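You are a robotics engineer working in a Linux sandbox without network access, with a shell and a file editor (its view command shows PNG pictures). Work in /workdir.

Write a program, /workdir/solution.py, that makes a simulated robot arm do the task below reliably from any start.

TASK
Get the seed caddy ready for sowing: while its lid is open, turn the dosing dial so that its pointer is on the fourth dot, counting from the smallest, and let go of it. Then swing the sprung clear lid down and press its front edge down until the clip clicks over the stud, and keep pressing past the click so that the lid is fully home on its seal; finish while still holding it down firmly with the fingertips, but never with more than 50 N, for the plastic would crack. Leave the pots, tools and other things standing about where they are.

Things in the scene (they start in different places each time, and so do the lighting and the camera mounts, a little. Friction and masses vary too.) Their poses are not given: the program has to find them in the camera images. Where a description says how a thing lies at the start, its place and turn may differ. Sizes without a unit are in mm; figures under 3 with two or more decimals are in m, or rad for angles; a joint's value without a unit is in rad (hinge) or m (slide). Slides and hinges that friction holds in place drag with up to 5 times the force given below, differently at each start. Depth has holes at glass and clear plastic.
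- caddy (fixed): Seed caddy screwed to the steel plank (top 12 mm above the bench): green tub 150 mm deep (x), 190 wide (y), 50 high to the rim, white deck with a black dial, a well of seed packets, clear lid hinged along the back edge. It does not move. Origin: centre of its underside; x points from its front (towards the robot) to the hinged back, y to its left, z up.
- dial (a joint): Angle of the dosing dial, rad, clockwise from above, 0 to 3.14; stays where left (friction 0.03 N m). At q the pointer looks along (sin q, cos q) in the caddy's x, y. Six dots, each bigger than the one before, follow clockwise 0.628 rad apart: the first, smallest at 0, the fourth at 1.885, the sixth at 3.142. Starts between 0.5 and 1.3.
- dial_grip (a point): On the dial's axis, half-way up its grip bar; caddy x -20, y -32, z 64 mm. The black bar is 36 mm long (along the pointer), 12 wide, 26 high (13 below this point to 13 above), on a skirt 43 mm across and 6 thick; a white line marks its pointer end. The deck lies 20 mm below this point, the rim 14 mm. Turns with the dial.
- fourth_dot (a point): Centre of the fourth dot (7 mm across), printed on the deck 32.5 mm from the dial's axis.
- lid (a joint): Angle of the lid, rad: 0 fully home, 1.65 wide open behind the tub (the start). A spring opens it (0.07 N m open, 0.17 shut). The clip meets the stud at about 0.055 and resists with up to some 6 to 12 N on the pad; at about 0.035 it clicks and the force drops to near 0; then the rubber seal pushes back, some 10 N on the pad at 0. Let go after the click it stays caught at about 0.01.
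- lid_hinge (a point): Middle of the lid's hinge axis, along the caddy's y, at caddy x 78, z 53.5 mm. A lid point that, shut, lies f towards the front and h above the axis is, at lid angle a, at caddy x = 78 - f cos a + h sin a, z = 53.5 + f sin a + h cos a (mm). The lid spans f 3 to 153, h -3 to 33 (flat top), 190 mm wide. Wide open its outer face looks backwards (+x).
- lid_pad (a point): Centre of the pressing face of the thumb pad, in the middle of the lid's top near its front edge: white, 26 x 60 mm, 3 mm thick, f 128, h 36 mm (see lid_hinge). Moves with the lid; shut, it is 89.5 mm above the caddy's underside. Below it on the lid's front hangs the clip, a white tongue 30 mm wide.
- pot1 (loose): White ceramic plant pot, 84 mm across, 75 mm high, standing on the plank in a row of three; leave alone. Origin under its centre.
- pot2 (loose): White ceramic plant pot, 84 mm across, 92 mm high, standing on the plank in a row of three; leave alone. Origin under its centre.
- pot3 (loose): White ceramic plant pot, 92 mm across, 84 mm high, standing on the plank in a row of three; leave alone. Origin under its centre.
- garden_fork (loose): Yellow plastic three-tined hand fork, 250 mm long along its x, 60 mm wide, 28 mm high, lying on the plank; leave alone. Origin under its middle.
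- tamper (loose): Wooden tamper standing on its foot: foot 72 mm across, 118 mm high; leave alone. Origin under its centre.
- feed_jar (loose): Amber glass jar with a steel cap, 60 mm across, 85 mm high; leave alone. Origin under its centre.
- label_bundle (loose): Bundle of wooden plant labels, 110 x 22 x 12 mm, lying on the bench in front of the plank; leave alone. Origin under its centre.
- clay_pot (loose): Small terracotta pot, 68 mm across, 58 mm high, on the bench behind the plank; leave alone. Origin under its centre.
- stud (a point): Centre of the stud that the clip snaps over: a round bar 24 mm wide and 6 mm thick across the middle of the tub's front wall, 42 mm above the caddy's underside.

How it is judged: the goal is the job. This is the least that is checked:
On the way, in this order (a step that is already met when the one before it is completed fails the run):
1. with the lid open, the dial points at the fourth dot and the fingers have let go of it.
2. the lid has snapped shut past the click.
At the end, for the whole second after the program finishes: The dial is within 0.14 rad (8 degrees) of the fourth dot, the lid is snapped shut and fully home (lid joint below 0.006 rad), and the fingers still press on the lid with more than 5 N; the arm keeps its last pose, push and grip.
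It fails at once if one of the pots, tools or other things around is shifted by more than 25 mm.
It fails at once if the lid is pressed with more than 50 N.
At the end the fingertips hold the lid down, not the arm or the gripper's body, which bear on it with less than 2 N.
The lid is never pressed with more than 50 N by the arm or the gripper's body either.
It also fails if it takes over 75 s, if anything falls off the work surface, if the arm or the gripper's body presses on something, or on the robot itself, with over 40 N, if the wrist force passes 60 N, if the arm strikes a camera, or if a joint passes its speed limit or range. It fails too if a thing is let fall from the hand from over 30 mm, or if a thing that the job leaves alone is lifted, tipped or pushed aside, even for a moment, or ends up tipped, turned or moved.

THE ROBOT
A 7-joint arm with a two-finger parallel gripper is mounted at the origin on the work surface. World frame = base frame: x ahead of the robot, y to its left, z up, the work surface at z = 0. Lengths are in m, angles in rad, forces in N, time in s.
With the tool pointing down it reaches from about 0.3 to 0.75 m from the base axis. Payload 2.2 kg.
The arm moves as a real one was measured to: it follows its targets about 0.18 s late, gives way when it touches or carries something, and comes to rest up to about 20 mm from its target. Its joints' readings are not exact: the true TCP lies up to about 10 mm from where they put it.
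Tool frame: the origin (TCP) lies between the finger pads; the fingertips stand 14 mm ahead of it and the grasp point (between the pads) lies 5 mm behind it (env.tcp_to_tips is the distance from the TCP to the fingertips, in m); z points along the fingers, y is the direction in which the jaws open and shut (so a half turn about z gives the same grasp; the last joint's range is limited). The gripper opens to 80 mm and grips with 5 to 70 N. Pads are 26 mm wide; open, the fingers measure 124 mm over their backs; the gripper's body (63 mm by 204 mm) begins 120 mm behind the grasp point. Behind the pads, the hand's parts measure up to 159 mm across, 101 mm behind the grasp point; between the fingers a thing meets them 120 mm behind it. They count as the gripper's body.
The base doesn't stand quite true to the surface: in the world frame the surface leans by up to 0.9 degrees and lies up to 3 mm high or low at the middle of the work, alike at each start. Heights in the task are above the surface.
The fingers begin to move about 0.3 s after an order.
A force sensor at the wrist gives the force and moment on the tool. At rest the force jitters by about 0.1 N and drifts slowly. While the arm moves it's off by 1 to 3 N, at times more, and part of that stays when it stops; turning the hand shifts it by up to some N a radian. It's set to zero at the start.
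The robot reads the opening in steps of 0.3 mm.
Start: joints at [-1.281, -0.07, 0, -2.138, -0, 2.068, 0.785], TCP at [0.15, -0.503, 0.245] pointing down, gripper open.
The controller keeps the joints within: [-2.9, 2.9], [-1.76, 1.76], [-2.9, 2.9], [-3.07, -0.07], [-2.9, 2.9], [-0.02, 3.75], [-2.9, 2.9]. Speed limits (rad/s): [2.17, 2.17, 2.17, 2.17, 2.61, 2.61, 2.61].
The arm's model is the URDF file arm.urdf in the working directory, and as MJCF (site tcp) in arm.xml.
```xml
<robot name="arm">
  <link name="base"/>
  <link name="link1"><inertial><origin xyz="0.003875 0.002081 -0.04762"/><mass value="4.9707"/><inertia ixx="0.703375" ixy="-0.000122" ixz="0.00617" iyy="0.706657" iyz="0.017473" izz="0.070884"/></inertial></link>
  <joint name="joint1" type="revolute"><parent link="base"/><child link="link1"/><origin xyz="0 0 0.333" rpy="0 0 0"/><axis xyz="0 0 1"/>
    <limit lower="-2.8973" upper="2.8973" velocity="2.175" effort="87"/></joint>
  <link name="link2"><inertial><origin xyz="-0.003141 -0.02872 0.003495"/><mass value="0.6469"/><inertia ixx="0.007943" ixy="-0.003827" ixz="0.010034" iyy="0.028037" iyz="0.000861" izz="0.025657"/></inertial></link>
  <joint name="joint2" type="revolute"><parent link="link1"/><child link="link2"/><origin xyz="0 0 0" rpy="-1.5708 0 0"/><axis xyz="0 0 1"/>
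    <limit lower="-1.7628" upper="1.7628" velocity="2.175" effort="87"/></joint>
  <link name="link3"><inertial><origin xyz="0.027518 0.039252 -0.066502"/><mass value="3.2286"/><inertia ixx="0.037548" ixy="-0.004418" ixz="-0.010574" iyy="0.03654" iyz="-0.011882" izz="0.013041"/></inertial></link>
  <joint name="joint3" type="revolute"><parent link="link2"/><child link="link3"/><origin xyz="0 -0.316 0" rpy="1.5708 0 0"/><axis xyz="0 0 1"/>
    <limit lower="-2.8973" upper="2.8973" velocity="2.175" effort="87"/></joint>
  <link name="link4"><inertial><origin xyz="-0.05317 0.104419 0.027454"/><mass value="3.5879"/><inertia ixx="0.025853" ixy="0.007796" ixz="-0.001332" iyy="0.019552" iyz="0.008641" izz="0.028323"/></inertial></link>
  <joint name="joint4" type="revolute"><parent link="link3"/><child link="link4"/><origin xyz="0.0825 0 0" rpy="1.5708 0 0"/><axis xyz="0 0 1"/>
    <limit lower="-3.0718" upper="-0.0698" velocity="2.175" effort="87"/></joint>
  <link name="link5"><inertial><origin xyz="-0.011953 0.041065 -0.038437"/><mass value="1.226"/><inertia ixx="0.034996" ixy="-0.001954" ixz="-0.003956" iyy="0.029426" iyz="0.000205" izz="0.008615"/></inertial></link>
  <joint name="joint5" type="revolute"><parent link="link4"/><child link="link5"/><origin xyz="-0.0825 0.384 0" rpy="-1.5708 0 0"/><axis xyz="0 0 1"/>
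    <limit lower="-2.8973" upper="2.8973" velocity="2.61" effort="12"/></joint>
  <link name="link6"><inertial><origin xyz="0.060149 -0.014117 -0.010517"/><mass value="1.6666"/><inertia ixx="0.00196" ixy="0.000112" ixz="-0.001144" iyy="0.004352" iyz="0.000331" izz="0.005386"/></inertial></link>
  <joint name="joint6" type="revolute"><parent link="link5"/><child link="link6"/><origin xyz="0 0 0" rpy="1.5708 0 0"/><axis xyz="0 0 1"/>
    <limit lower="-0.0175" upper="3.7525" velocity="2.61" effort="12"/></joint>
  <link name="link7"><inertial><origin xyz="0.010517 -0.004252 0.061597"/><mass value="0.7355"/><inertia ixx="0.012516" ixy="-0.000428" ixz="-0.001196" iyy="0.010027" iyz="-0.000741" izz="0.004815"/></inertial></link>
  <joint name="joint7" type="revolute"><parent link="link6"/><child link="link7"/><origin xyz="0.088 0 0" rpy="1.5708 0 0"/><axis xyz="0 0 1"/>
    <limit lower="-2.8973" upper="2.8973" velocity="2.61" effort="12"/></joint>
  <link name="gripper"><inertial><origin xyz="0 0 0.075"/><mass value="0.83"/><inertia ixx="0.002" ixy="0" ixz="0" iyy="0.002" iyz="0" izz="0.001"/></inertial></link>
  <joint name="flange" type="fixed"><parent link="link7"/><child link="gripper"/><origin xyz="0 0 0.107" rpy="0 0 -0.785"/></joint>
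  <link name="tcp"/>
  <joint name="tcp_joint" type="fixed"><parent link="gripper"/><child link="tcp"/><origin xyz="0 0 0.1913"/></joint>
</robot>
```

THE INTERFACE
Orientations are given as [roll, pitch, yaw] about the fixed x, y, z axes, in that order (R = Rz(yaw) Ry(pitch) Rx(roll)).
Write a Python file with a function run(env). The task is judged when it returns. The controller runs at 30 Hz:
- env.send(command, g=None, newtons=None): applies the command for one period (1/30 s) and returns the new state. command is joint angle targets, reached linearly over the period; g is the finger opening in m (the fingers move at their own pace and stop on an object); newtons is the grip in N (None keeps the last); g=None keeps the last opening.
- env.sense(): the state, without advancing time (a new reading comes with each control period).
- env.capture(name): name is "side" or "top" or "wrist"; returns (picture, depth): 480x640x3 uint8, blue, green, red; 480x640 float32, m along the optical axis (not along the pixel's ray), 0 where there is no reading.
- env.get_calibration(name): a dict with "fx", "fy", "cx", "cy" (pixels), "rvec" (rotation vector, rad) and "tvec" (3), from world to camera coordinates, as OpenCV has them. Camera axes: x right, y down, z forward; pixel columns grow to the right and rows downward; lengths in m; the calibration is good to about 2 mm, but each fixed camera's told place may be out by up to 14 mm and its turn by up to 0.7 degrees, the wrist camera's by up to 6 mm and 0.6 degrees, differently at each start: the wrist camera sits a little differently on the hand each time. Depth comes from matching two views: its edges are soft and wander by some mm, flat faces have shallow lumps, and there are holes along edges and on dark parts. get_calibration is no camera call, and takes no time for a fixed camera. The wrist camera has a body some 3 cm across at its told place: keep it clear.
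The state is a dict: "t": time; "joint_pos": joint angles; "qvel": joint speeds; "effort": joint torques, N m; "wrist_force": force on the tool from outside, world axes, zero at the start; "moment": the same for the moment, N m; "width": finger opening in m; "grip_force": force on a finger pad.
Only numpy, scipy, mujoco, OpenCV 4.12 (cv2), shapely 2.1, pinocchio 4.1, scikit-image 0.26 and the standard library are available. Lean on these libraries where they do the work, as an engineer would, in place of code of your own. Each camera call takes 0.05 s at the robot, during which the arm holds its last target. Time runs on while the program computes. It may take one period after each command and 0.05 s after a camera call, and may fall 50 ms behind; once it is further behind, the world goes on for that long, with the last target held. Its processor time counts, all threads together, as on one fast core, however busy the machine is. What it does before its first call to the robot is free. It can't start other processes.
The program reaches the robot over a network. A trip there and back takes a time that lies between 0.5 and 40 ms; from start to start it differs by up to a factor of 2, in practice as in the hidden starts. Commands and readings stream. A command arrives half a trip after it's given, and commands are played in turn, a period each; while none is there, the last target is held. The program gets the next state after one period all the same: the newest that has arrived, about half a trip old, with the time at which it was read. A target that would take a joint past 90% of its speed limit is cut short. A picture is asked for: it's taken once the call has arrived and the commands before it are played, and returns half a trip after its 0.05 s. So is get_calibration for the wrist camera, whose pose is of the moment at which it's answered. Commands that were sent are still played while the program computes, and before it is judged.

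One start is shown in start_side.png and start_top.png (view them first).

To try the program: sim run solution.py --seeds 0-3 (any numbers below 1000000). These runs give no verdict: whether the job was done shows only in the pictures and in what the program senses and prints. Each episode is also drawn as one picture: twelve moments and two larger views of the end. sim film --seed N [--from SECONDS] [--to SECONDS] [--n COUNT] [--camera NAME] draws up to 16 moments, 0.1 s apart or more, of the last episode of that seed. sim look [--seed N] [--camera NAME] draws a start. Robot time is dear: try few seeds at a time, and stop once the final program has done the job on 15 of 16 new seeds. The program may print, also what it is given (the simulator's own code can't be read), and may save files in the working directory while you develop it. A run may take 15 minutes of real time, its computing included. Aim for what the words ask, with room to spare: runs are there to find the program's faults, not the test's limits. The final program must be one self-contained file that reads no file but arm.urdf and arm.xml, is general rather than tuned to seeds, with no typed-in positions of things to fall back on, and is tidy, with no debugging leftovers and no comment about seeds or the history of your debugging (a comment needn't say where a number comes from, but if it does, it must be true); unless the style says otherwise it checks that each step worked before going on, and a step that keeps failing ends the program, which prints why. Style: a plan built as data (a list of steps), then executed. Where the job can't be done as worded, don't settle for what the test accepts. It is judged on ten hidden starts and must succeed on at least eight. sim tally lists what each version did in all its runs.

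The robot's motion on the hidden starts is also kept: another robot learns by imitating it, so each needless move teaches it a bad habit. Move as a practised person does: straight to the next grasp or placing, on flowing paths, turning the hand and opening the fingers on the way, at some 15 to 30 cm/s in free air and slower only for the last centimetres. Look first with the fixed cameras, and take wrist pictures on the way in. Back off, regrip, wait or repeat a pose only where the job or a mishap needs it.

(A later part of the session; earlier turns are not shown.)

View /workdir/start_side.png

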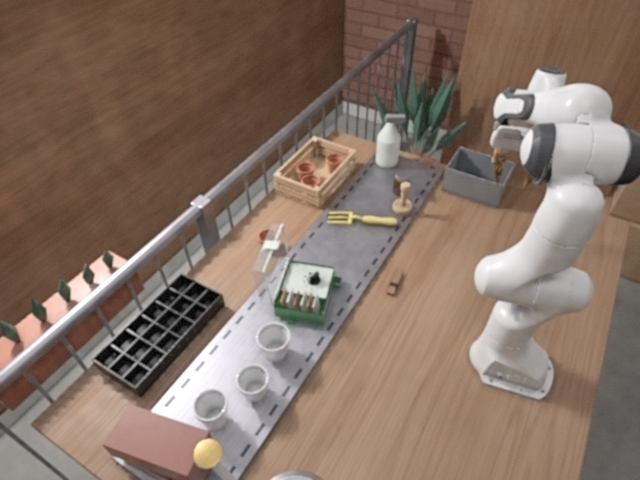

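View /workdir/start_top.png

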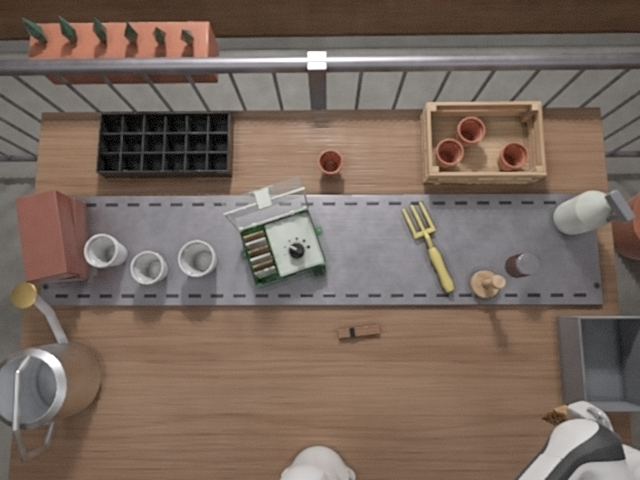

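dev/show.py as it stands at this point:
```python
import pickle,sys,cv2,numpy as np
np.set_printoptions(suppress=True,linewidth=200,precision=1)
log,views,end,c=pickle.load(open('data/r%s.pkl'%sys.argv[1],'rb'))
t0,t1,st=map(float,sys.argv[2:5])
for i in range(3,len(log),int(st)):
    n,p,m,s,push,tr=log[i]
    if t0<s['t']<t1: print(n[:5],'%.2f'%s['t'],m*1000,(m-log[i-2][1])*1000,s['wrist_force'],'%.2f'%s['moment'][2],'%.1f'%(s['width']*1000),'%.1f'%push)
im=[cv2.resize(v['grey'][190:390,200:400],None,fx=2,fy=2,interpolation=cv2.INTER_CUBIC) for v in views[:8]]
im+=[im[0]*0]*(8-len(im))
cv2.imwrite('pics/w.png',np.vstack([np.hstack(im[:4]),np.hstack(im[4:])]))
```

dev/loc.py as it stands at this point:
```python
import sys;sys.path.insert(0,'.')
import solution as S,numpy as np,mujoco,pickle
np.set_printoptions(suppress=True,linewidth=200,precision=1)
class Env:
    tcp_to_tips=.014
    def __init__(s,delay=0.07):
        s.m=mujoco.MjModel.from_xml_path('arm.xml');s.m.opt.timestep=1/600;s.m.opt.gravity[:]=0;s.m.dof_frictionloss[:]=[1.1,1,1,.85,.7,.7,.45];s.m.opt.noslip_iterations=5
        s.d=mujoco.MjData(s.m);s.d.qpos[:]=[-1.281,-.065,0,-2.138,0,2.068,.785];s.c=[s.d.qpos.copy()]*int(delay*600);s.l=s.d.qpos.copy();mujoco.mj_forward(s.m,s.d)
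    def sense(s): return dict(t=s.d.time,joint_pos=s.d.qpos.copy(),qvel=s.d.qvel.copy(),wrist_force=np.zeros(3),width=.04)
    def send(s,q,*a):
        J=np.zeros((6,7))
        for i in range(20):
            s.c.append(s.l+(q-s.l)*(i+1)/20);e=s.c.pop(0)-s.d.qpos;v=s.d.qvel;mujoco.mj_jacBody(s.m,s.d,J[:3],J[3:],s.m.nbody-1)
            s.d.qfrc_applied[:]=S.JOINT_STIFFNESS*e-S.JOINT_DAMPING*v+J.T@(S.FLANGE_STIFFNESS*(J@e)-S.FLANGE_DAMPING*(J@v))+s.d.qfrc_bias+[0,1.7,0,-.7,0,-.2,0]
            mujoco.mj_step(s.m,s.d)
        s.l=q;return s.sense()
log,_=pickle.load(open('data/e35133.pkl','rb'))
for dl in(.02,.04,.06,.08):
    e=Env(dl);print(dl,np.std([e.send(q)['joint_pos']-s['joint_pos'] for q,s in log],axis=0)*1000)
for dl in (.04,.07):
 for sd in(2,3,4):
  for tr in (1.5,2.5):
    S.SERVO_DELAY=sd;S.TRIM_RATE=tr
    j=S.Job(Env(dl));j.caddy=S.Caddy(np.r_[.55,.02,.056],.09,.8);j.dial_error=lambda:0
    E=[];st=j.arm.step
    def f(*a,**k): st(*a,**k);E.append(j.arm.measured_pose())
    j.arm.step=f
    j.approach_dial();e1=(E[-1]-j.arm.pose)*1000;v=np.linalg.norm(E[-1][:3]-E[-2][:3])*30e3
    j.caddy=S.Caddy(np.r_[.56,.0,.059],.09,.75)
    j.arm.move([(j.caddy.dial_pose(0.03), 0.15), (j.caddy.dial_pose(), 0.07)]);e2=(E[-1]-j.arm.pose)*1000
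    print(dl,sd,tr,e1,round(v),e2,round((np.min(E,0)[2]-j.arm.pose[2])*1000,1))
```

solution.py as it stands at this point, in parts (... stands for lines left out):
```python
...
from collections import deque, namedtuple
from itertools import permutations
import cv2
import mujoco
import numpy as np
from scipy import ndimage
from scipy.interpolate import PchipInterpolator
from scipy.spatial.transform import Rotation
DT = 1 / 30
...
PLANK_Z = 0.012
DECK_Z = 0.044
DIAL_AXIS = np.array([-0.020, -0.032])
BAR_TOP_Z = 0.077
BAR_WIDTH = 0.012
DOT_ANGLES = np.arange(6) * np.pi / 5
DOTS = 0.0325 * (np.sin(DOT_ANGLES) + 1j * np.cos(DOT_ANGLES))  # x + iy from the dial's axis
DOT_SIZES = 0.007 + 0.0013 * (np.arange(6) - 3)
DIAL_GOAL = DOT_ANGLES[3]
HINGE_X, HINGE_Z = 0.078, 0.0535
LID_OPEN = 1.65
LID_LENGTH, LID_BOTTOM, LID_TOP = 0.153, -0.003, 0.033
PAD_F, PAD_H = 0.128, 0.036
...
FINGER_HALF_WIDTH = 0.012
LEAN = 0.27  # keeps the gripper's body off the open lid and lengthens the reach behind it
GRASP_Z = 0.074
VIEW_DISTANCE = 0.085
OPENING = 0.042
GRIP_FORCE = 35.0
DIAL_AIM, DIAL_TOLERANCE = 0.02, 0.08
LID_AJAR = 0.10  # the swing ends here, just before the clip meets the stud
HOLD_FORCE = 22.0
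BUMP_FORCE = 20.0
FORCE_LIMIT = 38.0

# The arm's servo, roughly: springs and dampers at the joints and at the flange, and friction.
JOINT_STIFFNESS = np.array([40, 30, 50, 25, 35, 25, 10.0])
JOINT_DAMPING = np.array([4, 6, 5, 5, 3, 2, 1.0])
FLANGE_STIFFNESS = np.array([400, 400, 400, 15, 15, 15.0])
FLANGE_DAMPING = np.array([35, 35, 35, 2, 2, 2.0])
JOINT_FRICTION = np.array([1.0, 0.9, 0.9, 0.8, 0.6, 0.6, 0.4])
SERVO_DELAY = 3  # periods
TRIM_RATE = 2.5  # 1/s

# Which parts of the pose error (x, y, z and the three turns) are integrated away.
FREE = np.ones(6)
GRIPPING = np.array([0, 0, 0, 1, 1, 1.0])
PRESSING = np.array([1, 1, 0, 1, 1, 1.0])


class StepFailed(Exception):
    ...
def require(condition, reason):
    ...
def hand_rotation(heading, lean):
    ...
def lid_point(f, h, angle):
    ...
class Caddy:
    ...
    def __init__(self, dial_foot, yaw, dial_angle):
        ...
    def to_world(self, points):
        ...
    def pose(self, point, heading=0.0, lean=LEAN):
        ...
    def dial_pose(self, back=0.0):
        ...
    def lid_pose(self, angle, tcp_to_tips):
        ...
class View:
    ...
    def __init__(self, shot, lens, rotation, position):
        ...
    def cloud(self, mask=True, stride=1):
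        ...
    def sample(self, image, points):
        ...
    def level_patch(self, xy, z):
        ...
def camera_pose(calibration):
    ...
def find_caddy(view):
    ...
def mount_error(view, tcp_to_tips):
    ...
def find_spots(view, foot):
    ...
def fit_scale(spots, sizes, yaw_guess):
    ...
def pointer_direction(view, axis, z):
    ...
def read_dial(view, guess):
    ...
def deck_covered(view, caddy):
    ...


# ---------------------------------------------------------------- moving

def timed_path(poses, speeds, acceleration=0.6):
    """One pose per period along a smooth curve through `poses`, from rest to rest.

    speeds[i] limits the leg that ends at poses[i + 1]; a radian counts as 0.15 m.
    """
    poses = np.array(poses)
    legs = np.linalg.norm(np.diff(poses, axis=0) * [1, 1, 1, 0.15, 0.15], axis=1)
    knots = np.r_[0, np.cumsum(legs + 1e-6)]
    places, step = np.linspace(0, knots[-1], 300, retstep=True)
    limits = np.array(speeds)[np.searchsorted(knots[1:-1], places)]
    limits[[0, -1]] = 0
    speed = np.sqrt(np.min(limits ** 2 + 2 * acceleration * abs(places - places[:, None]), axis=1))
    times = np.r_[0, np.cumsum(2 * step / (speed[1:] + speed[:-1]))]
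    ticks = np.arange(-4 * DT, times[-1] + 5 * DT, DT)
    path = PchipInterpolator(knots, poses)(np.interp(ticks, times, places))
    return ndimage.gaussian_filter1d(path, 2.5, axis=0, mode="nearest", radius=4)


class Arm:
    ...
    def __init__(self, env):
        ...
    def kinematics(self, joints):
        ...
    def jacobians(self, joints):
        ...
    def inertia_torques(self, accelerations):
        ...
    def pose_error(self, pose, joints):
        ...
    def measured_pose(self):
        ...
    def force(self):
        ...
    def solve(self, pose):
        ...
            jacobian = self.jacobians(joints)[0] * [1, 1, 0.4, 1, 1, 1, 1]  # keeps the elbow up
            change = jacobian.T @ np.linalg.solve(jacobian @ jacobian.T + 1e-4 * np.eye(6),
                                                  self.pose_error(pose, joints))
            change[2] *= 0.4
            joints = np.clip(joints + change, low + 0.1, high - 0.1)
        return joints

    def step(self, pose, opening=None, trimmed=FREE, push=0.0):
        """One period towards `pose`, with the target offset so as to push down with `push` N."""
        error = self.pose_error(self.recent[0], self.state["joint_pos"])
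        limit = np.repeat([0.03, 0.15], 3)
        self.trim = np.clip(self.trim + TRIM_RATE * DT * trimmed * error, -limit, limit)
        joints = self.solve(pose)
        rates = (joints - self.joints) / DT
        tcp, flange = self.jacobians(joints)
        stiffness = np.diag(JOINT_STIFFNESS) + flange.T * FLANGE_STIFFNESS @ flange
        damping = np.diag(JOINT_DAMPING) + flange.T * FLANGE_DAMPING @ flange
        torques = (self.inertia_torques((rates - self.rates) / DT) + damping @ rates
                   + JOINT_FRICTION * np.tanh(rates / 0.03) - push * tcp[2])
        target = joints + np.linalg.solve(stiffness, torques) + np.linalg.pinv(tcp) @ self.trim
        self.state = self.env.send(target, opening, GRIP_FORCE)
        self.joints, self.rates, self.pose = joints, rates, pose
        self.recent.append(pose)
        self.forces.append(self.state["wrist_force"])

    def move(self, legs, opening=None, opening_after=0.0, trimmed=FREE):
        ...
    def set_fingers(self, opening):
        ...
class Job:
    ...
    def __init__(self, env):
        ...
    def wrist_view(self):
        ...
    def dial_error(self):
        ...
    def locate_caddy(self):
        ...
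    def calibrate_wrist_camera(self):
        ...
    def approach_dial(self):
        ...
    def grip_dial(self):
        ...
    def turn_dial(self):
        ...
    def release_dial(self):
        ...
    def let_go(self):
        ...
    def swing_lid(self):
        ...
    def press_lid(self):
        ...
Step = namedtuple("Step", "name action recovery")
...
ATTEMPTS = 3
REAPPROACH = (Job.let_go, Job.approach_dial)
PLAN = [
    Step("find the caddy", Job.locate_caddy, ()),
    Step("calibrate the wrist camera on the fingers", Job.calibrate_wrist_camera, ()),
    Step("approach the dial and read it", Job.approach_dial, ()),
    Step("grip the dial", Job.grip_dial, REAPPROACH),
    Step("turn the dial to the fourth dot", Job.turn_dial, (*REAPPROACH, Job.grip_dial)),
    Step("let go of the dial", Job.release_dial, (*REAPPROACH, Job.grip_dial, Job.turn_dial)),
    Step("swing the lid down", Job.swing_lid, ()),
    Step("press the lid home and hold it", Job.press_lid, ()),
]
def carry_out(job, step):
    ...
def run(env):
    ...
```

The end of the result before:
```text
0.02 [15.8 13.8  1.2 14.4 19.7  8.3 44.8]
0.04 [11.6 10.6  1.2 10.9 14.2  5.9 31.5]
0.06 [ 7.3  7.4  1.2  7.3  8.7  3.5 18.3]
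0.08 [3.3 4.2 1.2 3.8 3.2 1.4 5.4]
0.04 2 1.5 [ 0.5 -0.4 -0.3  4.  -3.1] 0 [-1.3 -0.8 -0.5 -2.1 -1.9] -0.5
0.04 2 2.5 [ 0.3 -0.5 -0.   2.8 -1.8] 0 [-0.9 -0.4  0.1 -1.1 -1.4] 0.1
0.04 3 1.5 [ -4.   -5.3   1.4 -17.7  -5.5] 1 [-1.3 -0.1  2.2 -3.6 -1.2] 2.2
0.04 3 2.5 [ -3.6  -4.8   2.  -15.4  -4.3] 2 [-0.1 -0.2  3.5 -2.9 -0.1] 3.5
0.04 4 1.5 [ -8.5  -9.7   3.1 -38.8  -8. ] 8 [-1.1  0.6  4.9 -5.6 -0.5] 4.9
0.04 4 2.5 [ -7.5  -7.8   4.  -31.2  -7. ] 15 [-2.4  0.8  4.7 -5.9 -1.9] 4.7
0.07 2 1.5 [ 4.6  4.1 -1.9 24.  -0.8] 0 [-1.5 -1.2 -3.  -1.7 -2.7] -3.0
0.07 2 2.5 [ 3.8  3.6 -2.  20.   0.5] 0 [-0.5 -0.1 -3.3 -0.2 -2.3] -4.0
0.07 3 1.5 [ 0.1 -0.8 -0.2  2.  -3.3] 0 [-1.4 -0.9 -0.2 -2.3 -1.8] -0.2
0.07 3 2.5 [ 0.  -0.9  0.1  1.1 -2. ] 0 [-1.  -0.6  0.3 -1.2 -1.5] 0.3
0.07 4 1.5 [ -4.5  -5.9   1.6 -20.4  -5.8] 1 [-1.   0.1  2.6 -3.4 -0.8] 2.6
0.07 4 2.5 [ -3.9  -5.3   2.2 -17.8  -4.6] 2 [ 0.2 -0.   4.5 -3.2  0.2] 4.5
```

```bash
cd /workdir; python3 - <<'E'
s=open('solution.py').read()
s=s.replace("SERVO_DELAY = 3  # periods","SERVO_DELAY = 4  # periods, rounded up")
s=s.replace('''        error = self.pose_error(self.recent[0], self.state["joint_pos"])
        limit''','''        error = self.tracking_error()
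        limit''')
s=s.replace('''    def step(self''','''    def tracking_error(self):
        """Error from the pose now due, less what a slightly different delay would explain."""
        older, newer = (self.pose_error(self.recent[i], self.state["joint_pos"]) for i in (0, 1))
        stride = newer - older
        weighted = stride * np.repeat([1, METRES_PER_RADIAN ** 2], 3)
        return older + stride * np.clip(-older @ weighted / (stride @ weighted + 1e-12), -0.3, 1.1)

    def step(self''')
s=s.replace("; a radian counts as 0.15 m.",".").replace("[1, 1, 1, 0.15, 0.15]","np.repeat([1, METRES_PER_RADIAN], [3, 2])")
s=s.replace("TRIM_RATE = 2.5  # 1/s\n","TRIM_RATE = 2.5  # 1/s\nMETRES_PER_RADIAN = 0.15  # weighs turning against travel\n")
open('solution.py','w').write(s)
E
sed -i 's/for dl in(.02,.04,.06,.08)/for dl in(.08,.09,.1)/; s/for dl in (.04,.07)/for dl in (.065,.09,.11)/; s/for sd in(2,3,4)/for sd in(4,)/; s/(1.5,2.5)/(2.5,3.5)/' dev/loc.py; python3 dev/loc.py;  cat solution.py dev/tail.py > dev/t.py; sim run dev/t.py --seeds 1;python3 dev/show.py 35133 3 20 3
```

```text
0.08 [3.3 4.2 1.2 3.8 3.2 1.4 5.4]
0.09 [1.8 2.6 1.2 2.1 1.1 0.9 3.2]
0.1 [2.2 1.4 1.2 1.3 2.7 1.7 9. ]
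0.065 4 2.5 [-0.6 -1.4  0.4 -1.1 -2.3] 0 [-1.5 -0.7  1.  -2.4 -1.8] 1.0
0.065 4 3.5 [-0.6 -1.2  0.9 -1.  -1.6] 0 [-1.1 -1.   1.7 -1.4 -1.5] 1.7
0.09 4 2.5 [-0.4 -1.2  0.3 -0.1 -2.2] 0 [-1.4 -0.8 -0.2 -2.4 -2. ] -0.2
0.09 4 3.5 [-0.3 -0.9  0.7  0.5 -1.4] 0 [-1.2 -0.9 -0.2 -1.1 -2.1] -0.2
0.11 4 2.5 [ 0.7  0.1 -0.3  5.7 -1.5] 0 [-1.5 -1.1 -1.2 -2.  -2.4] -1.2
0.11 4 3.5 [ 1.2  0.7 -0.4  7.6 -0.6] 0 [-0.9 -0.1 -0.8  1.3 -2.3] -1.3
seed 1: ran (24.88 s)
  peaks (forces smoothed over 0.04 s; joint_speed as a share of its limit): {'wrist_N': 25.22, 'joint_speed': 0.91}
  printed:
    locate_caddy 0.0 [0. 0. 0.] 0.08058
    calibrate_wrist_camera 0.0 [0. 0. 0.] 0.08058
      read [ 5.723e+02 -1.000e-01  5.890e+01] 0.095 dial 0.75
    approach_dial 3.6417 [-0.6  3.4  0.3] 0.042027999999999996
    grip_dial 5.9583 [ 0.4  3.9 -1.1] 0.009796
    turn_dial 8.025 [-0.2  3.4 -0.1] 0.009796
      read [548.7 -44.8  59.9] 0.295 dial 0.209
    Could not let go of the dial: the pointer came to rest 1.68 rad from the dot
      read [571.9  -2.6  58.6] 0.097 dial 1.828
      read [573.4   2.4  59.8] 0.094 dial 1.88
    release_dial 16.0833 [0.2 1.9 0.4] 0.039184
    swing_lid 20.125 [0.5 3.  0.6] 0.000316
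    press_lid 22.5417 [-7.7  2.7 23.3] 0.000316
    id 35133 Fz after [23.5 23.9] gap [-1.4  0.2 -1.9 -0.1  4. ]
seed 1 drawn, picture: /workdir/pics/film_10_1.png
1 run
appro 3.01 [513.8 -37.9 187.4 702.7 249.3] [ -3.9  -5.5   2.9 -21.   -2.5] [-1.8  3.7  0.2] 0.07 42.0 0.0
appro 3.11 [525.4 -22.7 179.9 766.2 257.2] [ -3.1  -4.2   2.3 -16.8  -2.2] [ 0.3  2.7 -0.2] 0.06 42.0 0.0
appro 3.21 [534.3 -11.1 173.9 814.4 263. ] [ -2.2  -2.7   1.4 -11.8  -1.9] [ 1.   3.5 -1.8] 0.07 42.0 0.0
appro 3.31 [539.7  -3.8 169.9 844.3 266.1] [-1.6 -1.5  0.4 -7.9 -2.2] [-0.7  4.4 -0.2] 0.07 42.0 0.0
appro 3.41 [542.1  -0.7 168.1 857.8 266.7] [-1.2 -1.  -0.2 -5.4 -2.9] [-0.1  3.4  0.6] 0.05 42.0 0.0
appro 3.51 [542.5  -0.4 167.6 859.5 266.5] [-1.3 -1.3 -0.3 -6.2 -3.4] [-1.   3.3  0.4] 0.04 42.0 0.0
appro 3.61 [542.5  -0.4 167.6 859.5 266.5] [-1.3 -1.3 -0.3 -6.4 -3.5] [-0.7  3.8  0.6] 0.06 42.0 0.0
grip_ 3.79 [542.5  -0.4 167.6 859.5 266.5] [-1.3 -1.3 -0.3 -6.4 -3.5] [-0.7  3.6  0.2] 0.05 42.0 0.0
grip_ 3.89 [542.5  -0.4 167.6 859.5 266.5] [-1.3 -1.3 -0.2 -6.5 -3.5] [-0.6  3.4  0.5] 0.05 42.0 0.0
grip_ 3.99 [542.4  -0.4 167.4 860.  266.3] [-2.2 -0.8  0.7 -8.  -3.7] [-1.5  3.6  0.6] 0.05 42.0 0.0
grip_ 4.09 [544.7  -0.9 165.  869.1 267.3] [-2.9  0.2  2.8 -6.1 -2.7] [-1.3  3.8  0.8] 0.07 42.0 0.0
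grip_ 4.19 [550.5  -2.2 158.  883.5 271.1] [-2.4  1.1  4.9 -4.6  1.1] [-1.7  2.9  1.2] 0.06 42.0 0.0
grip_ 4.29 [557.8  -4.2 146.1 900.  273.5] [-1.3  1.   5.3 -1.9  3.5] [-0.3  3.3  1.2] 0.05 42.0 0.0
grip_ 4.39 [564.1  -5.5 132.3 912.1 274. ] [-0.   0.7  3.9  1.   4. ] [-0.7  3.1  1.6] 0.04 42.0 0.0
grip_ 4.49 [567.8  -6.4 120.6 916.1 273. ] [ 0.6 -0.1  1.9  1.7  3. ] [-0.5  4.   0.4] 0.04 42.0 0.0
grip_ 4.59 [569.3  -6.8 112.5 915.3 271.7] [ 0.4 -1.   1.1  0.3  1.7] [-0.7  2.7  0.7] 0.04 42.0 0.0
grip_ 4.69 [569.9  -6.1 106.2 913.1 270.5] [-0.3 -1.5  1.6 -1.8  0.5] [-0.4  2.3  0.1] 0.05 42.0 0.0
grip_ 4.79 [570.7  -4.1  99.9 911.7 269.9] [-0.6 -1.2  2.  -3.3 -0.1] [-1.2  3.   0.9] 0.04 42.0 0.0
grip_ 4.89 [571.4  -1.3  93.7 911.  269.5] [-0.6 -0.2  1.4 -4.  -0.5] [-0.6  3.4  0. ] 0.05 42.0 0.0
grip_ 4.99 [571.7   0.4  89.5 911.5 268.6] [-0.6  0.7  0.  -3.5 -1.4] [-1.1  3.1  0.3] 0.06 42.0 0.0
grip_ 5.09 [571.5   0.7  88.5 911.5 268. ] [-0.8  0.8 -0.4 -3.4 -2. ] [-1.1  3.2  1. ] 0.05 42.0 0.0
grip_ 5.19 [571.5   0.7  88.5 911.6 268.1] [-0.8  0.8 -0.4 -3.4 -1.9] [-0.7  3.5  1.2] 0.05 42.0 0.0
grip_ 5.29 [571.5   0.7  88.5 911.6 268.1] [-0.8  0.8 -0.4 -3.4 -1.9] [-1.1  3.6  0.6] 0.06 42.0 0.0
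grip_ 5.39 [571.5   0.7  88.5 911.6 268.1] [-0.8  0.8 -0.4 -3.4 -1.9] [-0.9  3.5  0.6] 0.05 42.0 0.0
grip_ 5.49 [571.5   0.7  88.5 911.6 268.1] [-0.8  0.8 -0.4 -3.4 -1.9] [-0.6  3.3  0.7] 0.05 42.0 0.0
grip_ 5.59 [571.5   0.7  88.5 911.6 268.1] [-0.8  0.8 -0.4 -3.4 -1.9] [-0.7  3.5  0.6] 0.05 37.9 0.0
grip_ 5.69 [571.5   0.7  88.5 911.6 268.1] [-0.8  0.8 -0.4 -3.4 -1.9] [-0.9  3.3  0.8] 0.05 28.8 0.0
grip_ 5.79 [571.5   0.7  88.5 911.6 268.1] [-0.8  0.8 -0.4 -3.4 -1.9] [-1.   3.3  0.7] 0.06 19.0 0.0
grip_ 5.89 [572.1   0.2  88.7 911.3 268.6] [-0.2  0.3 -0.2 -3.7 -1.4] [ 1.   4.7 -1. ] -0.02 9.8 0.0
turn_ 5.99 [572.1   0.2  88.7 912.1 268.6] [-0.2  0.3 -0.2 -2.8 -1.4] [-0.2  3.5 -1.1] -0.03 9.8 0.0
turn_ 6.09 [572.1   0.2  88.7 912.7 268.6] [-0.2  0.3 -0.2 -2.1 -1.4] [ 0.2  3.5 -0.9] -0.04 9.8 0.0
turn_ 6.19 [572.1   0.2  88.7 912.8 268.6] [-0.2  0.3 -0.2  2.7 -1.4] [-0.   3.5 -0.9] -0.02 9.8 0.0
turn_ 6.29 [572.2   0.2  88.7 908.2 268.8] [-0.1  0.3 -0.2 22.8 -1.2] [-2.5  4.2  2.4] 0.34 9.8 0.0
turn_ 6.39 [572.2   0.3  88.7 869.3 269.7] [-0.1  0.4 -0.2 39.2 -0.3] [-3.   3.8  2.3] 0.31 9.8 0.0
turn_ 6.49 [572.1   0.5  88.7 794.3 272.6] [-0.2  0.6 -0.2 39.4  2.6] [-2.4  2.2  1.3] 0.25 9.8 0.0
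turn_ 6.59 [572.1   0.7  88.8 708.3 275.1] [-0.2  0.8 -0.1 33.3  5.1] [-2.6  3.   1.7] 0.25 9.8 0.0
turn_ 6.69 [572.1   1.   88.8 624.3 275.1] [-0.3  1.1 -0.1 29.3  5.1] [-3.   2.3  2.8] 0.24 9.8 0.0
turn_ 6.79 [572.    1.2  88.8 542.2 274. ] [-0.3  1.3 -0.1 27.2  4. ] [-2.5  3.2  1.1] 0.26 9.8 0.0
turn_ 6.89 [572.    1.5  88.9 461.1 272.6] [-0.3  1.5 -0.  26.1  2.6] [-2.2  2.5  1.6] 0.25 9.8 0.0
turn_ 6.99 [572.    1.7  88.9 380.4 271.3] [-0.3  1.8 -0.  25.4  1.3] [-2.2  3.1  1.9] 0.24 9.8 0.0
turn_ 7.09 [572.    1.9  88.9 299.9 270.3] [-0.3  2.  -0.  25.   0.3] [-2.5  3.5  2.2] 0.26 9.8 0.0
turn_ 7.19 [572.    2.1  88.9 219.5 269.6] [-0.3  2.2 -0.  24.6 -0.4] [-3.   3.6  2.3] 0.24 9.8 0.0
turn_ 7.29 [572.    2.3  88.9 139.1 269. ] [-0.3  2.4 -0.  24.2 -1. ] [-2.7  2.1  2.7] 0.24 9.8 0.0
turn_ 7.39 [572.    2.5  88.9  58.7 268.2] [-0.3  2.6 -0.  23.7 -1.8] [-3.5  2.4  3.1] 0.23 9.8 0.0
turn_ 7.49 [572.    2.6  88.9 -21.7 268. ] [-0.3  2.7 -0.1 23.3 -2. ] [-2.9  2.8  4.6] 0.22 9.8 0.0
turn_ 7.59 [ 572.     2.8   88.9 -101.3  270.8] [-0.3  2.9 -0.1 20.6  0.8] [-4.3  2.8  4.5] 0.16 9.8 0.0
turn_ 7.69 [ 572.     2.9   88.9 -170.3  274.3] [-0.4  3.  -0.  11.9  4.3] [-1.8  2.3  2. ] 0.15 9.8 0.0
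turn_ 7.79 [ 571.9    2.9   88.9 -209.7  276.7] [-0.4  3.   0.   2.4  6.7] [-0.3  2.5  0.4] 0.17 9.8 0.0
turn_ 7.89 [ 571.9    2.9   88.9 -217.6  277.3] [-0.4  3.   0.   1.5  7.3] [-0.2  3.3 -0.1] 0.23 9.8 0.0
turn_ 7.99 [ 571.9    2.9   88.9 -217.6  277.3] [-0.4  3.   0.   1.9  7.3] [-0.   3.5  0.2] 0.24 9.8 0.0
relea 8.09 [ 571.9    2.9   88.9 -217.6  277.3] [-0.4  3.   0.   1.9  7.3] [-0.2  3.3  0.2] 0.23 9.8 0.0
relea 8.19 [ 571.9    2.9   88.9 -217.6  277.3] [-0.4  3.   0.   1.9  7.3] [-0.3  3.6 -0.1] 0.23 9.8 0.0
relea 8.29 [ 571.9    2.9   88.9 -217.6  277.3] [-0.4  3.   0.   1.9  7.3] [-0.2  3.5  0.1] 0.23 9.8 0.0
relea 8.39 [ 571.9    2.9   88.9 -217.6  277.2] [-0.4  3.  -0.   1.9  7.2] [ 0.5  3.2 -0.5] 0.13 11.7 0.0
relea 8.49 [ 572.2    2.9   89.1 -217.7  277.8] [-0.1  3.   0.2  1.8  7.8] [0.7 2.3 0.3] 0.04 19.9 0.0
relea 8.59 [ 572.5    2.8   89.4 -217.8  277.9] [0.2 2.9 0.5 1.7 7.9] [0.4 2.3 0.5] 0.04 29.7 0.0
relea 8.69 [ 572.6    2.6   89.6 -217.9  276.7] [0.2 2.7 0.7 1.6 6.7] [0.2 2.  0.4] 0.03 39.2 0.0
relea 8.87 [ 572.6    2.3   89.9 -218.1  274.3] [0.2 2.4 1.  1.5 4.3] [0.1 2.1 0.7] 0.03 42.0 0.0
relea 8.97 [ 572.6    2.2   90.  -218.1  273.5] [0.3 2.3 1.1 0.7 3.5] [0.3 2.1 0.6] 0.03 42.0 0.0
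relea 9.07 [ 572.6    1.9   90.  -215.3  272.8] [ 0.4  2.3  0.7 -5.3  2.8] [0.2 2.7 0.4] 0.03 42.0 0.0
relea 9.17 [ 572.6    0.2   90.1 -193.1  270.1] [  0.7   1.8  -0.7 -15.9   0.1] [0.1 2.5 0.1] 0.03 42.0 0.0
relea 9.27 [ 573.1   -3.    91.4 -135.6  267.7] [  2.    1.   -2.4 -26.6  -2.3] [ 0.3  3.3 -0.3] 0.02 42.0 0.0
relea 9.37 [573.4  -7.7  94.9 -39.4 266. ] [  3.6   0.1  -3.6 -35.9  -4. ] [0.5 1.9 0.2] 0.04 42.0 0.0
relea 9.47 [571.9 -11.4  99.5  78.8 263.3] [  3.6   1.4  -5.  -54.3  -6.7] [ 2.4  8.  -3. ] 0.25 42.0 0.0
relea 9.57 [570.8 -10.  104.8 213.4 264.4] [  4.3   8.2  -6.4 -72.2  -5.6] [ 2.   8.  -0.5] 0.25 42.0 0.0
relea 9.67 [568.3 -12.6 110.8 360.8 261.2] [  3.6  11.2  -7.3 -80.2  -8.8] [ 0.7  3.7 -0. ] 0.09 42.0 0.0
relea 9.77 [565.3 -22.5 118.3 518.4 260.3] [  2.4   6.9  -6.6 -78.   -9.7] [-0.   3.5  1.6] 0.05 42.0 0.0
relea 9.87 [561.6 -33.7 126.9 691.8 261.2] [  0.5   1.3  -5.  -60.   -8.8] [0.4 3.2 1.2] 0.06 42.0 0.0
relea 9.97 [558.6 -44.3 135.9 866.6 265.1] [ -0.7  -3.8  -2.8 -40.7  -4.9] [-1.5  3.  -1. ] 0.05 42.0 0.0
relea 10.07 [ 556.   -52.5  145.3 1028.3  269.2] [ -1.6  -6.4  -0.2 -34.4  -0.8] [0.1 2.7 0.5] 0.05 42.0 0.0
relea 10.17 [ 553.9  -56.7  154.2 1186.3  273.9] [ -1.9  -5.1   1.8 -31.4   3.9] [-1.8  3.6  2.1] 0.06 42.0 0.0
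relea 10.27 [ 552.1  -59.4  161.9 1341.6  275.3] [ -1.9  -2.4   2.9 -24.    5.3] [-0.4  2.1  2.1] 0.06 42.0 0.0
relea 10.37 [ 550.9  -61.7  167.9 1479.5  274.8] [ -1.6  -0.2   3.4 -10.9   4.8] [-1.3  2.6  1.4] 0.07 42.0 0.0
relea 10.47 [ 550.4  -63.8  171.6 1582.6  273.3] [-1.1  0.9  3.2  2.6  3.3] [-1.5  2.9  0.8] 0.07 42.0 0.0
relea 10.57 [ 550.4  -65.5  173.2 1645.7  271.7] [-0.6  1.1  2.4 13.2  1.7] [-1.8  3.2 -0.1] 0.06 42.0 0.0
relea 10.67 [ 550.7  -66.3  173.2 1671.5  270.7] [-0.   1.   1.5 18.5  0.7] [-2.   3.3  0.7] 0.05 42.0 0.0
relea 10.77 [ 550.8  -66.3  172.6 1673.5  271. ] [ 0.1  1.1  0.8 16.8  1. ] [-1.6  2.9  0.2] 0.03 42.0 0.0
relea 10.87 [ 550.8  -66.3  172.6 1673.5  271. ] [ 0.1  1.1  0.8 16.7  1. ] [-2.2  3.1  0.1] 0.04 42.0 0.0
relea 11.05 [ 550.8  -66.3  172.6 1673.5  271. ] [ 0.1  1.1  0.8 16.7  1. ] [-1.9  3.2  0.5] 0.03 42.0 0.0
relea 11.15 [ 550.8  -66.3  172.6 1670.1  271. ] [ 0.1  0.9  0.8 17.3  1. ] [-1.7  3.1  0.1] 0.05 42.0 0.0
relea 11.25 [ 550.9  -66.5  172.2 1644.1  270.1] [ 0.2 -0.4  0.4 20.1  0.1] [-1.3  3.3  0.9] 0.06 42.0 0.0
relea 11.35 [ 551.7  -65.6  171.  1573.6  269. ] [ 1.  -2.7 -0.7 32.2 -1. ] [-0.9  3.8  0.3] 0.07 42.0 0.0
relea 11.45 [ 552.7  -61.4  169.7 1443.1  268. ] [ 2.  -3.8 -1.8 38.9 -2. ] [-1.1  1.9 -0.1] 0.04 42.0 0.0
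relea 11.55 [ 553.3  -54.7  168.8 1278.1  266.7] [ 2.4 -3.4 -2.1 34.  -3.3] [-1.7  2.1  1.7] 0.04 42.0 0.0
relea 11.65 [ 553.3  -47.5  168.4 1114.   266.1] [ 2.2 -2.1 -1.7 27.2 -3.9] [-1.6  2.1  0.6] 0.03 42.0 0.0
relea 11.75 [552.9 -41.1 167.9 961.9 266.4] [ 1.6 -1.3 -1.  23.7 -3.6] [-0.9  2.5  1. ] 0.05 42.0 0.0
relea 11.85 [552.5 -35.  167.4 818.7 270. ] [ 0.8 -0.4 -0.1 20.4 -0. ] [-1.7  3.2  1.9] 0.05 42.0 0.0
relea 11.95 [552.  -30.1 166.4 685.1 271.4] [-0.1 -0.3  0.6 17.8  1.4] [0.1 2.7 1.4] 0.04 42.0 0.0
relea 12.05 [551.6 -25.8 164.8 560.6 271.8] [-0.9 -0.4  1.  15.2  1.8] [0.5 2.9 0.5] 0.03 42.0 0.0
relea 12.15 [551.6 -21.9 162.7 445.3 271.7] [-1.5 -0.5  1.3 12.6  1.7] [-0.2  3.2 -0. ] 0.03 42.0 0.0
relea 12.25 [552.  -18.3 160.  339.6 271.3] [-1.7 -0.5  1.3 10.2  1.3] [0.  3.5 0.5] 0.03 42.0 0.0
relea 12.35 [552.3 -15.  157.5 243.6 271. ] [-2.2 -0.5  1.6  8.1  1. ] [ 0.7  2.5 -0. ] 0.04 42.0 0.0
relea 12.45 [553.  -12.1 154.7 157.5 271. ] [-2.3 -0.5  2.2  6.1  1. ] [0.3 2.9 1.1] 0.04 42.0 0.0
relea 12.55 [554.1  -9.6 151.3  81.4 270.9] [-2.  -0.5  2.3  4.4  0.9] [0.8 2.8 1.7] 0.04 42.0 0.0
relea 12.65 [555.4  -7.6 147.1  15.5 270.7] [-1.6 -0.6  1.9  2.9  0.7] [0.5 2.7 1.6] 0.03 42.0 0.0
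relea 12.75 [556.3  -5.9 141.9 -39.8 270.3] [-1.8 -0.7  0.9  2.   0.3] [-0.5  1.6  1.5] 0.04 42.0 0.0
relea 12.85 [556.9  -4.5 136.5 -84.5 269.6] [-2.3 -0.8  0.   1.2 -0.4] [0.5 2.8 0.6] 0.04 42.0 0.0
relea 12.95 [ 558.3   -3.3  131.5 -119.   268.9] [-2.1 -0.7 -0.2  0.4 -1.1] [0.6 2.8 1.6] 0.04 42.0 0.0
relea 13.05 [ 560.2   -2.7  126.7 -143.4  268.9] [-1.5 -0.8  0.  -0.9 -1.1] [-0.2  2.8  1.1] 0.04 42.0 0.0
relea 13.15 [ 562.3   -2.4  121.8 -157.3  269.2] [-0.6 -0.9  0.1 -2.4 -0.8] [0.1 2.8 1.1] 0.02 42.0 0.0
relea 13.25 [ 564.    -2.   117.3 -161.5  269.3] [-0.  -0.6 -0.  -2.3 -0.7] [1.2 3.1 0.8] 0.04 42.0 0.0
relea 13.35 [ 565.3   -1.5  113.  -160.   269.4] [ 0.   0.   0.5 -0.2 -0.6] [0.9 2.1 0.6] 0.03 42.0 0.0
relea 13.45 [ 567.1   -0.7  107.5 -157.6  269.6] [-0.   1.   1.4  2.1 -0.4] [-0.1  1.4  1.2] 0.04 42.0 0.0
relea 13.55 [ 569.4   -0.1  100.2 -156.6  269.9] [ 0.2  2.   1.7  3.1 -0.1] [0.2 2.7 1.1] 0.04 42.0 0.0
relea 13.65 [ 571.6   -0.    92.8 -156.6  269.9] [ 0.7  2.4  0.6  3.1 -0.1] [ 1.2  2.4 -0.3] 0.04 42.0 0.0
relea 13.75 [ 572.8   -0.4   88.  -156.6  269.4] [ 1.   2.2 -1.2  3.1 -0.6] [1.1 2.1 0.1] 0.04 42.0 0.0
relea 13.85 [ 572.6   -0.6   86.9 -157.   268.5] [ 0.8  2.  -1.8  2.7 -1.5] [0.7 2.4 0.3] 0.03 42.0 0.0
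relea 13.95 [ 572.6   -0.6   86.9 -157.1  268.5] [ 0.8  2.  -1.7  2.7 -1.5] [0.3 2.4 0.5] 0.04 42.0 0.0
relea 14.05 [ 572.6   -0.9   86.9 -157.5  268.5] [ 0.8  1.8 -1.7  2.3 -1.5] [0.5 2.4 0.3] 0.04 42.0 0.0
relea 14.15 [ 572.6   -1.2   86.9 -158.   268.5] [ 0.8  1.4 -1.7  1.8 -1.5] [0.7 2.3 0.6] 0.03 42.0 0.0
relea 14.25 [ 572.6   -1.4   86.9 -158.4  268.5] [ 0.8  1.2 -1.7  1.4 -1.5] [0.4 2.4 0.7] 0.04 42.0 0.0
relea 14.35 [ 572.6   -1.5   86.9 -158.5  268.5] [ 0.8  1.1 -1.7  1.3 -1.5] [0.4 2.3 0.5] 0.03 37.9 0.0
relea 14.45 [ 572.6   -1.6   86.9 -158.5  268.5] [ 0.8  1.1 -1.7  1.2 -1.5] [-0.   2.4  0.6] 0.03 28.8 0.0
relea 14.55 [ 572.6   -1.6   86.9 -158.6  268.5] [ 0.8  1.  -1.7  1.2 -1.5] [0.8 9.1 0.1] 0.59 19.0 0.0
relea 14.65 [ 572.9    2.5   87.1 -152.1  269.4] [ 1.1  5.1 -1.5  7.6 -0.6] [ 2.2  1.9 -1. ] 0.01 9.8 0.0
relea 14.75 [ 572.9    2.4   87.1 -152.4  269.4] [ 1.1  5.  -1.5  7.4 -0.6] [ 1.6  5.3 -0.1] 0.21 9.8 0.0
relea 14.85 [ 572.9    2.4   87.1 -152.6  269.4] [ 1.1  5.  -1.5  7.3 -0.6] [ 1.4  5.  -0.2] 0.18 9.8 0.0
relea 14.95 [ 572.9    2.4   87.1 -158.4  269.6] [ 1.1  5.  -1.5  6.2 -0.4] [ 1.9  4.9 -1.2] 0.36 9.8 0.0
relea 15.05 [ 572.9    2.4   87.1 -174.7  271.6] [ 1.1  5.  -1.5  8.7  1.6] [ 1.3  5.  -0.5] 0.36 9.8 0.0
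relea 15.15 [ 573.     2.4   87.1 -203.4  274.6] [ 1.1  5.1 -1.5  3.1  4.6] [-0.2  3.8  1.2] 0.29 9.8 0.0
relea 15.25 [ 573.     2.4   87.1 -221.1  276.4] [ 1.1  5.1 -1.6 -4.9  6.4] [-0.8  4.9  1.8] 0.30 9.8 0.0
relea 15.35 [ 573.     2.4   87.1 -222.7  276.5] [ 1.1  5.1 -1.6 -5.7  6.5] [-0.7  4.7  2.1] 0.29 9.8 0.0
relea 15.45 [ 573.     2.4   87.1 -222.7  276.5] [ 1.1  5.1 -1.6 -5.7  6.5] [-0.7  4.5  2.1] 0.31 9.8 0.0
relea 15.55 [ 573.     2.4   87.1 -222.7  276.5] [ 1.1  5.1 -1.6 -5.7  6.5] [-0.8  4.6  1.9] 0.31 9.8 0.0
relea 15.65 [ 573.     2.4   87.1 -222.7  276.5] [ 1.1  5.1 -1.5 -5.7  6.5] [-0.7  4.7  1.9] 0.31 9.8 0.0
relea 15.75 [ 573.     2.4   87.1 -222.7  276.5] [ 1.1  5.1 -1.6 -5.7  6.5] [ 0.5  4.8 -0.4] 0.24 10.1 0.0
relea 15.85 [ 573.     2.    87.1 -223.4  276.5] [ 1.1  4.6 -1.5 -6.4  6.5] [0.2 2.5 0.6] 0.04 16.7 0.0
relea 15.95 [ 573.     0.4   87.1 -226.3  276.5] [ 1.1  3.  -1.5 -9.3  6.5] [0.4 1.9 0.5] 0.03 26.5 0.0
relea 16.05 [ 573.    -0.8   87.1 -228.3  276.5] [  1.1   1.8  -1.5 -11.3   6.5] [0.1 2.  0.3] 0.03 36.3 0.0
swing 16.23 [ 573.    -1.4   87.1 -226.   276.2] [ 1.1  1.3 -1.5 -9.1  6.2] [-0.1  2.2  0.7] 0.04 41.7 0.0
swing 16.32 [ 573.    -1.5   87.2 -224.1  275.7] [ 1.1  1.2 -1.6 -7.1  5.7] [0.4 2.4 0.7] 0.04 42.0 0.0
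swing 16.43 [ 572.4   -2.    87.3 -220.   271. ] [ 0.5  0.6 -3.  -3.1  1. ] [0.7 2.1 0. ] 0.04 42.0 0.0
swing 16.52 [ 571.4   -3.2   90.5 -214.   262.8] [-0.5 -0.6 -5.2  2.9 -7.2] [-0.   2.2 -1.4] 0.04 42.0 0.0
swing 16.62 [ 571.6   -4.4  100.2 -210.   259.4] [ -0.3  -1.8  -6.1   7.  -10.6] [ 0.5  1.9 -0.3] 0.03 42.0 0.0
swing 16.73 [ 572.6   -4.9  115.3 -208.5  260. ] [  0.7  -2.3  -5.    8.1 -10. ] [ 0.5  3.2 -0.2] 0.03 42.0 0.0
swing 16.82 [ 574.1   -4.8  132.3 -206.4  262.7] [ 1.2 -2.9 -4.1  4.  -7.3] [ 0.3  2.9 -0.9] 0.02 42.0 0.0
swing 16.93 [ 576.8   -3.   150.7 -191.9  265.1] [ 0.1 -3.9 -5.1 -4.8 -4.9] [1.1 1.7 0.7] 0.00 42.0 0.0
swing 17.02 [ 583.     2.1  171.8 -153.3  266.6] [ -1.6  -4.1  -5.7 -11.4  -3.4] [0.1 2.2 1. ] 0.01 37.9 0.0
swing 17.12 [593.    9.8 193.7 -96.5 267.9] [ -2.5  -3.3  -5.2 -11.3  -2.1] [-0.1  2.8  0.6] 0.03 28.8 0.0
swing 17.23 [605.   17.8 214.  -37.9 269.2] [-3.1 -2.3 -4.6 -8.  -0.8] [ 0.3  2.9 -1.4] 0.06 19.0 0.0
swing 17.32 [618.4  24.8 232.8  13.1 270.2] [-4.3 -1.8 -4.4 -6.7  0.2] [-0.5  1.5 -1.4] 0.05 8.8 0.0
swing 17.43 [634.7  31.1 250.6  57.6 271.1] [-5.7 -1.6 -2.8 -4.9  1.1] [-1.2  1.8 -0.3] 0.04 1.3 0.0
swing 17.52 [653.9  36.6 263.8  88.1 272.4] [-5.7 -1.3  1.1  0.7  2.4] [0.7 3.1 2.1] 0.05 0.3 0.0
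swing 17.62 [673.8  41.5 268.   96.3 273.6] [-5.5 -0.5  3.4  2.5  3.6] [-0.6  3.   1.7] 0.06 0.3 0.0
swing 17.73 [694.2  45.3 266.7  94.4 273.7] [-5.5 -0.1  2.7  0.4  3.7] [0.9 4.8 0.5] 0.05 0.3 0.0
swing 17.82 [713.9  48.2 264.2  91.8 273. ] [-3.9  0.3  2.  -2.2  3. ] [1.2 3.3 0.5] 0.06 0.3 0.0
swing 17.93 [729.5  49.9 259.7  91.4 272.4] [-2.1  0.5  3.3 -2.5  2.4] [1.2 3.4 1.4] 0.04 0.3 0.0
swing 18.02 [740.   50.5 249.3  92.6 269. ] [-1.2  0.1  4.2 -1.4 -1. ] [1.2 3.2 0.8] 0.05 0.3 0.0
swing 18.12 [745.2  50.6 234.9  93.  265.4] [ 0.9 -0.   2.7 -1.  -4.6] [1.5 2.7 0.6] 0.04 0.3 0.0
swing 18.23 [743.3  50.9 221.6  93.3 264.7] [ 3.6  0.7  0.8 -0.7 -5.3] [0.7 2.6 0.8] 0.04 0.3 0.0
swing 18.32 [736.   50.6 211.4  94.  265.4] [ 5.2  1.2 -2.   0.  -3.6] [ 1.1  3.3 -0.3] 0.05 0.3 0.0
swing 18.43 [726.   49.4 207.7  94.4 262.5] [ 5.6  1.  -5.1  0.4 -0.3] [ 0.9  3.  -0.1] 0.06 0.3 0.0
swing 18.52 [715.8  48.  211.7  94.8 257.5] [ 7.6  0.8 -4.1  0.8  7.4] [0.7 3.  1.1] 0.04 0.3 0.0
swing 18.62 [702.9  46.2 217.1  94.5 245.7] [ 9.4  0.4 -1.7  0.5 12.7] [1.1 2.1 0.1] 0.05 0.3 0.0
swing 18.73 [686.2  44.3 220.5  92.  227.1] [ 9.6  0.1  0.1 -2.  14.3] [1.7 1.4 1.2] 0.04 0.3 0.0
swing 18.82 [667.8  42.4 221.4  88.8 205. ] [ 8.8 -0.2  1.5 -5.2 13.5] [1.5 2.6 1.1] 0.04 0.3 0.0
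swing 18.93 [649.5  40.7 219.5  87.5 182.5] [ 7.8 -0.3  2.4 -6.5 12.2] [1.3 2.9 1. ] 0.04 0.3 0.0
swing 19.02 [631.9  39.1 214.9  87.6 160.4] [ 7.  -0.3  3.  -6.4 11.2] [0.8 2.9 1. ] 0.04 0.3 0.0
swing 19.12 [615.4  37.7 207.9  88.4 139.5] [ 6.4 -0.2  3.4 -5.6 11.2] [ 0.6  1.1 -0.5] 0.04 0.3 0.0
swing 19.23 [599.3  36.3 198.9  89.3 116.1] [ 5.3 -0.2  3.6 -4.7  8.5] [1.7 2.1 1.1] 0.04 0.3 0.0
swing 19.32 [584.1  35.2 188.1  89.5  90.7] [ 3.6 -0.   4.1 -4.5  3.6] [1.2 1.2 0.9] 0.03 0.3 0.0
swing 19.43 [570.8  34.3 176.1  89.7  67.8] [ 2.3  0.3  4.7 -4.3  0.7] [1.9 2.4 1.2] 0.04 0.3 0.0
swing 19.52 [560.1  33.7 163.5  89.8  48.8] [ 0.9  0.6  4.4 -4.2 -0.7] [ 0.7  1.8 -0. ] 0.04 0.3 0.0
swing 19.62 [552.6  33.4 153.   89.8  35.1] [-0.5  0.8  3.6 -4.2 -1.4] [0.  2.5 0.2] 0.04 0.3 0.0
swing 19.73 [548.1  33.2 145.3  89.8  26. ] [-1.1  1.   3.4 -4.2 -1. ] [0.5 2.6 0.3] 0.05 0.3 0.0
swing 19.82 [545.4  33.  139.3  89.5  19.5] [-1.3  1.   2.9 -4.5 -0.7] [1.7 2.1 0.4] 0.04 0.3 0.0
swing 19.93 [543.9  32.8 135.6  89.4  15.1] [-1.6  0.9  1.8 -4.6 -2. ] [ 0.8  2.5 -0.5] 0.04 0.3 0.0
```

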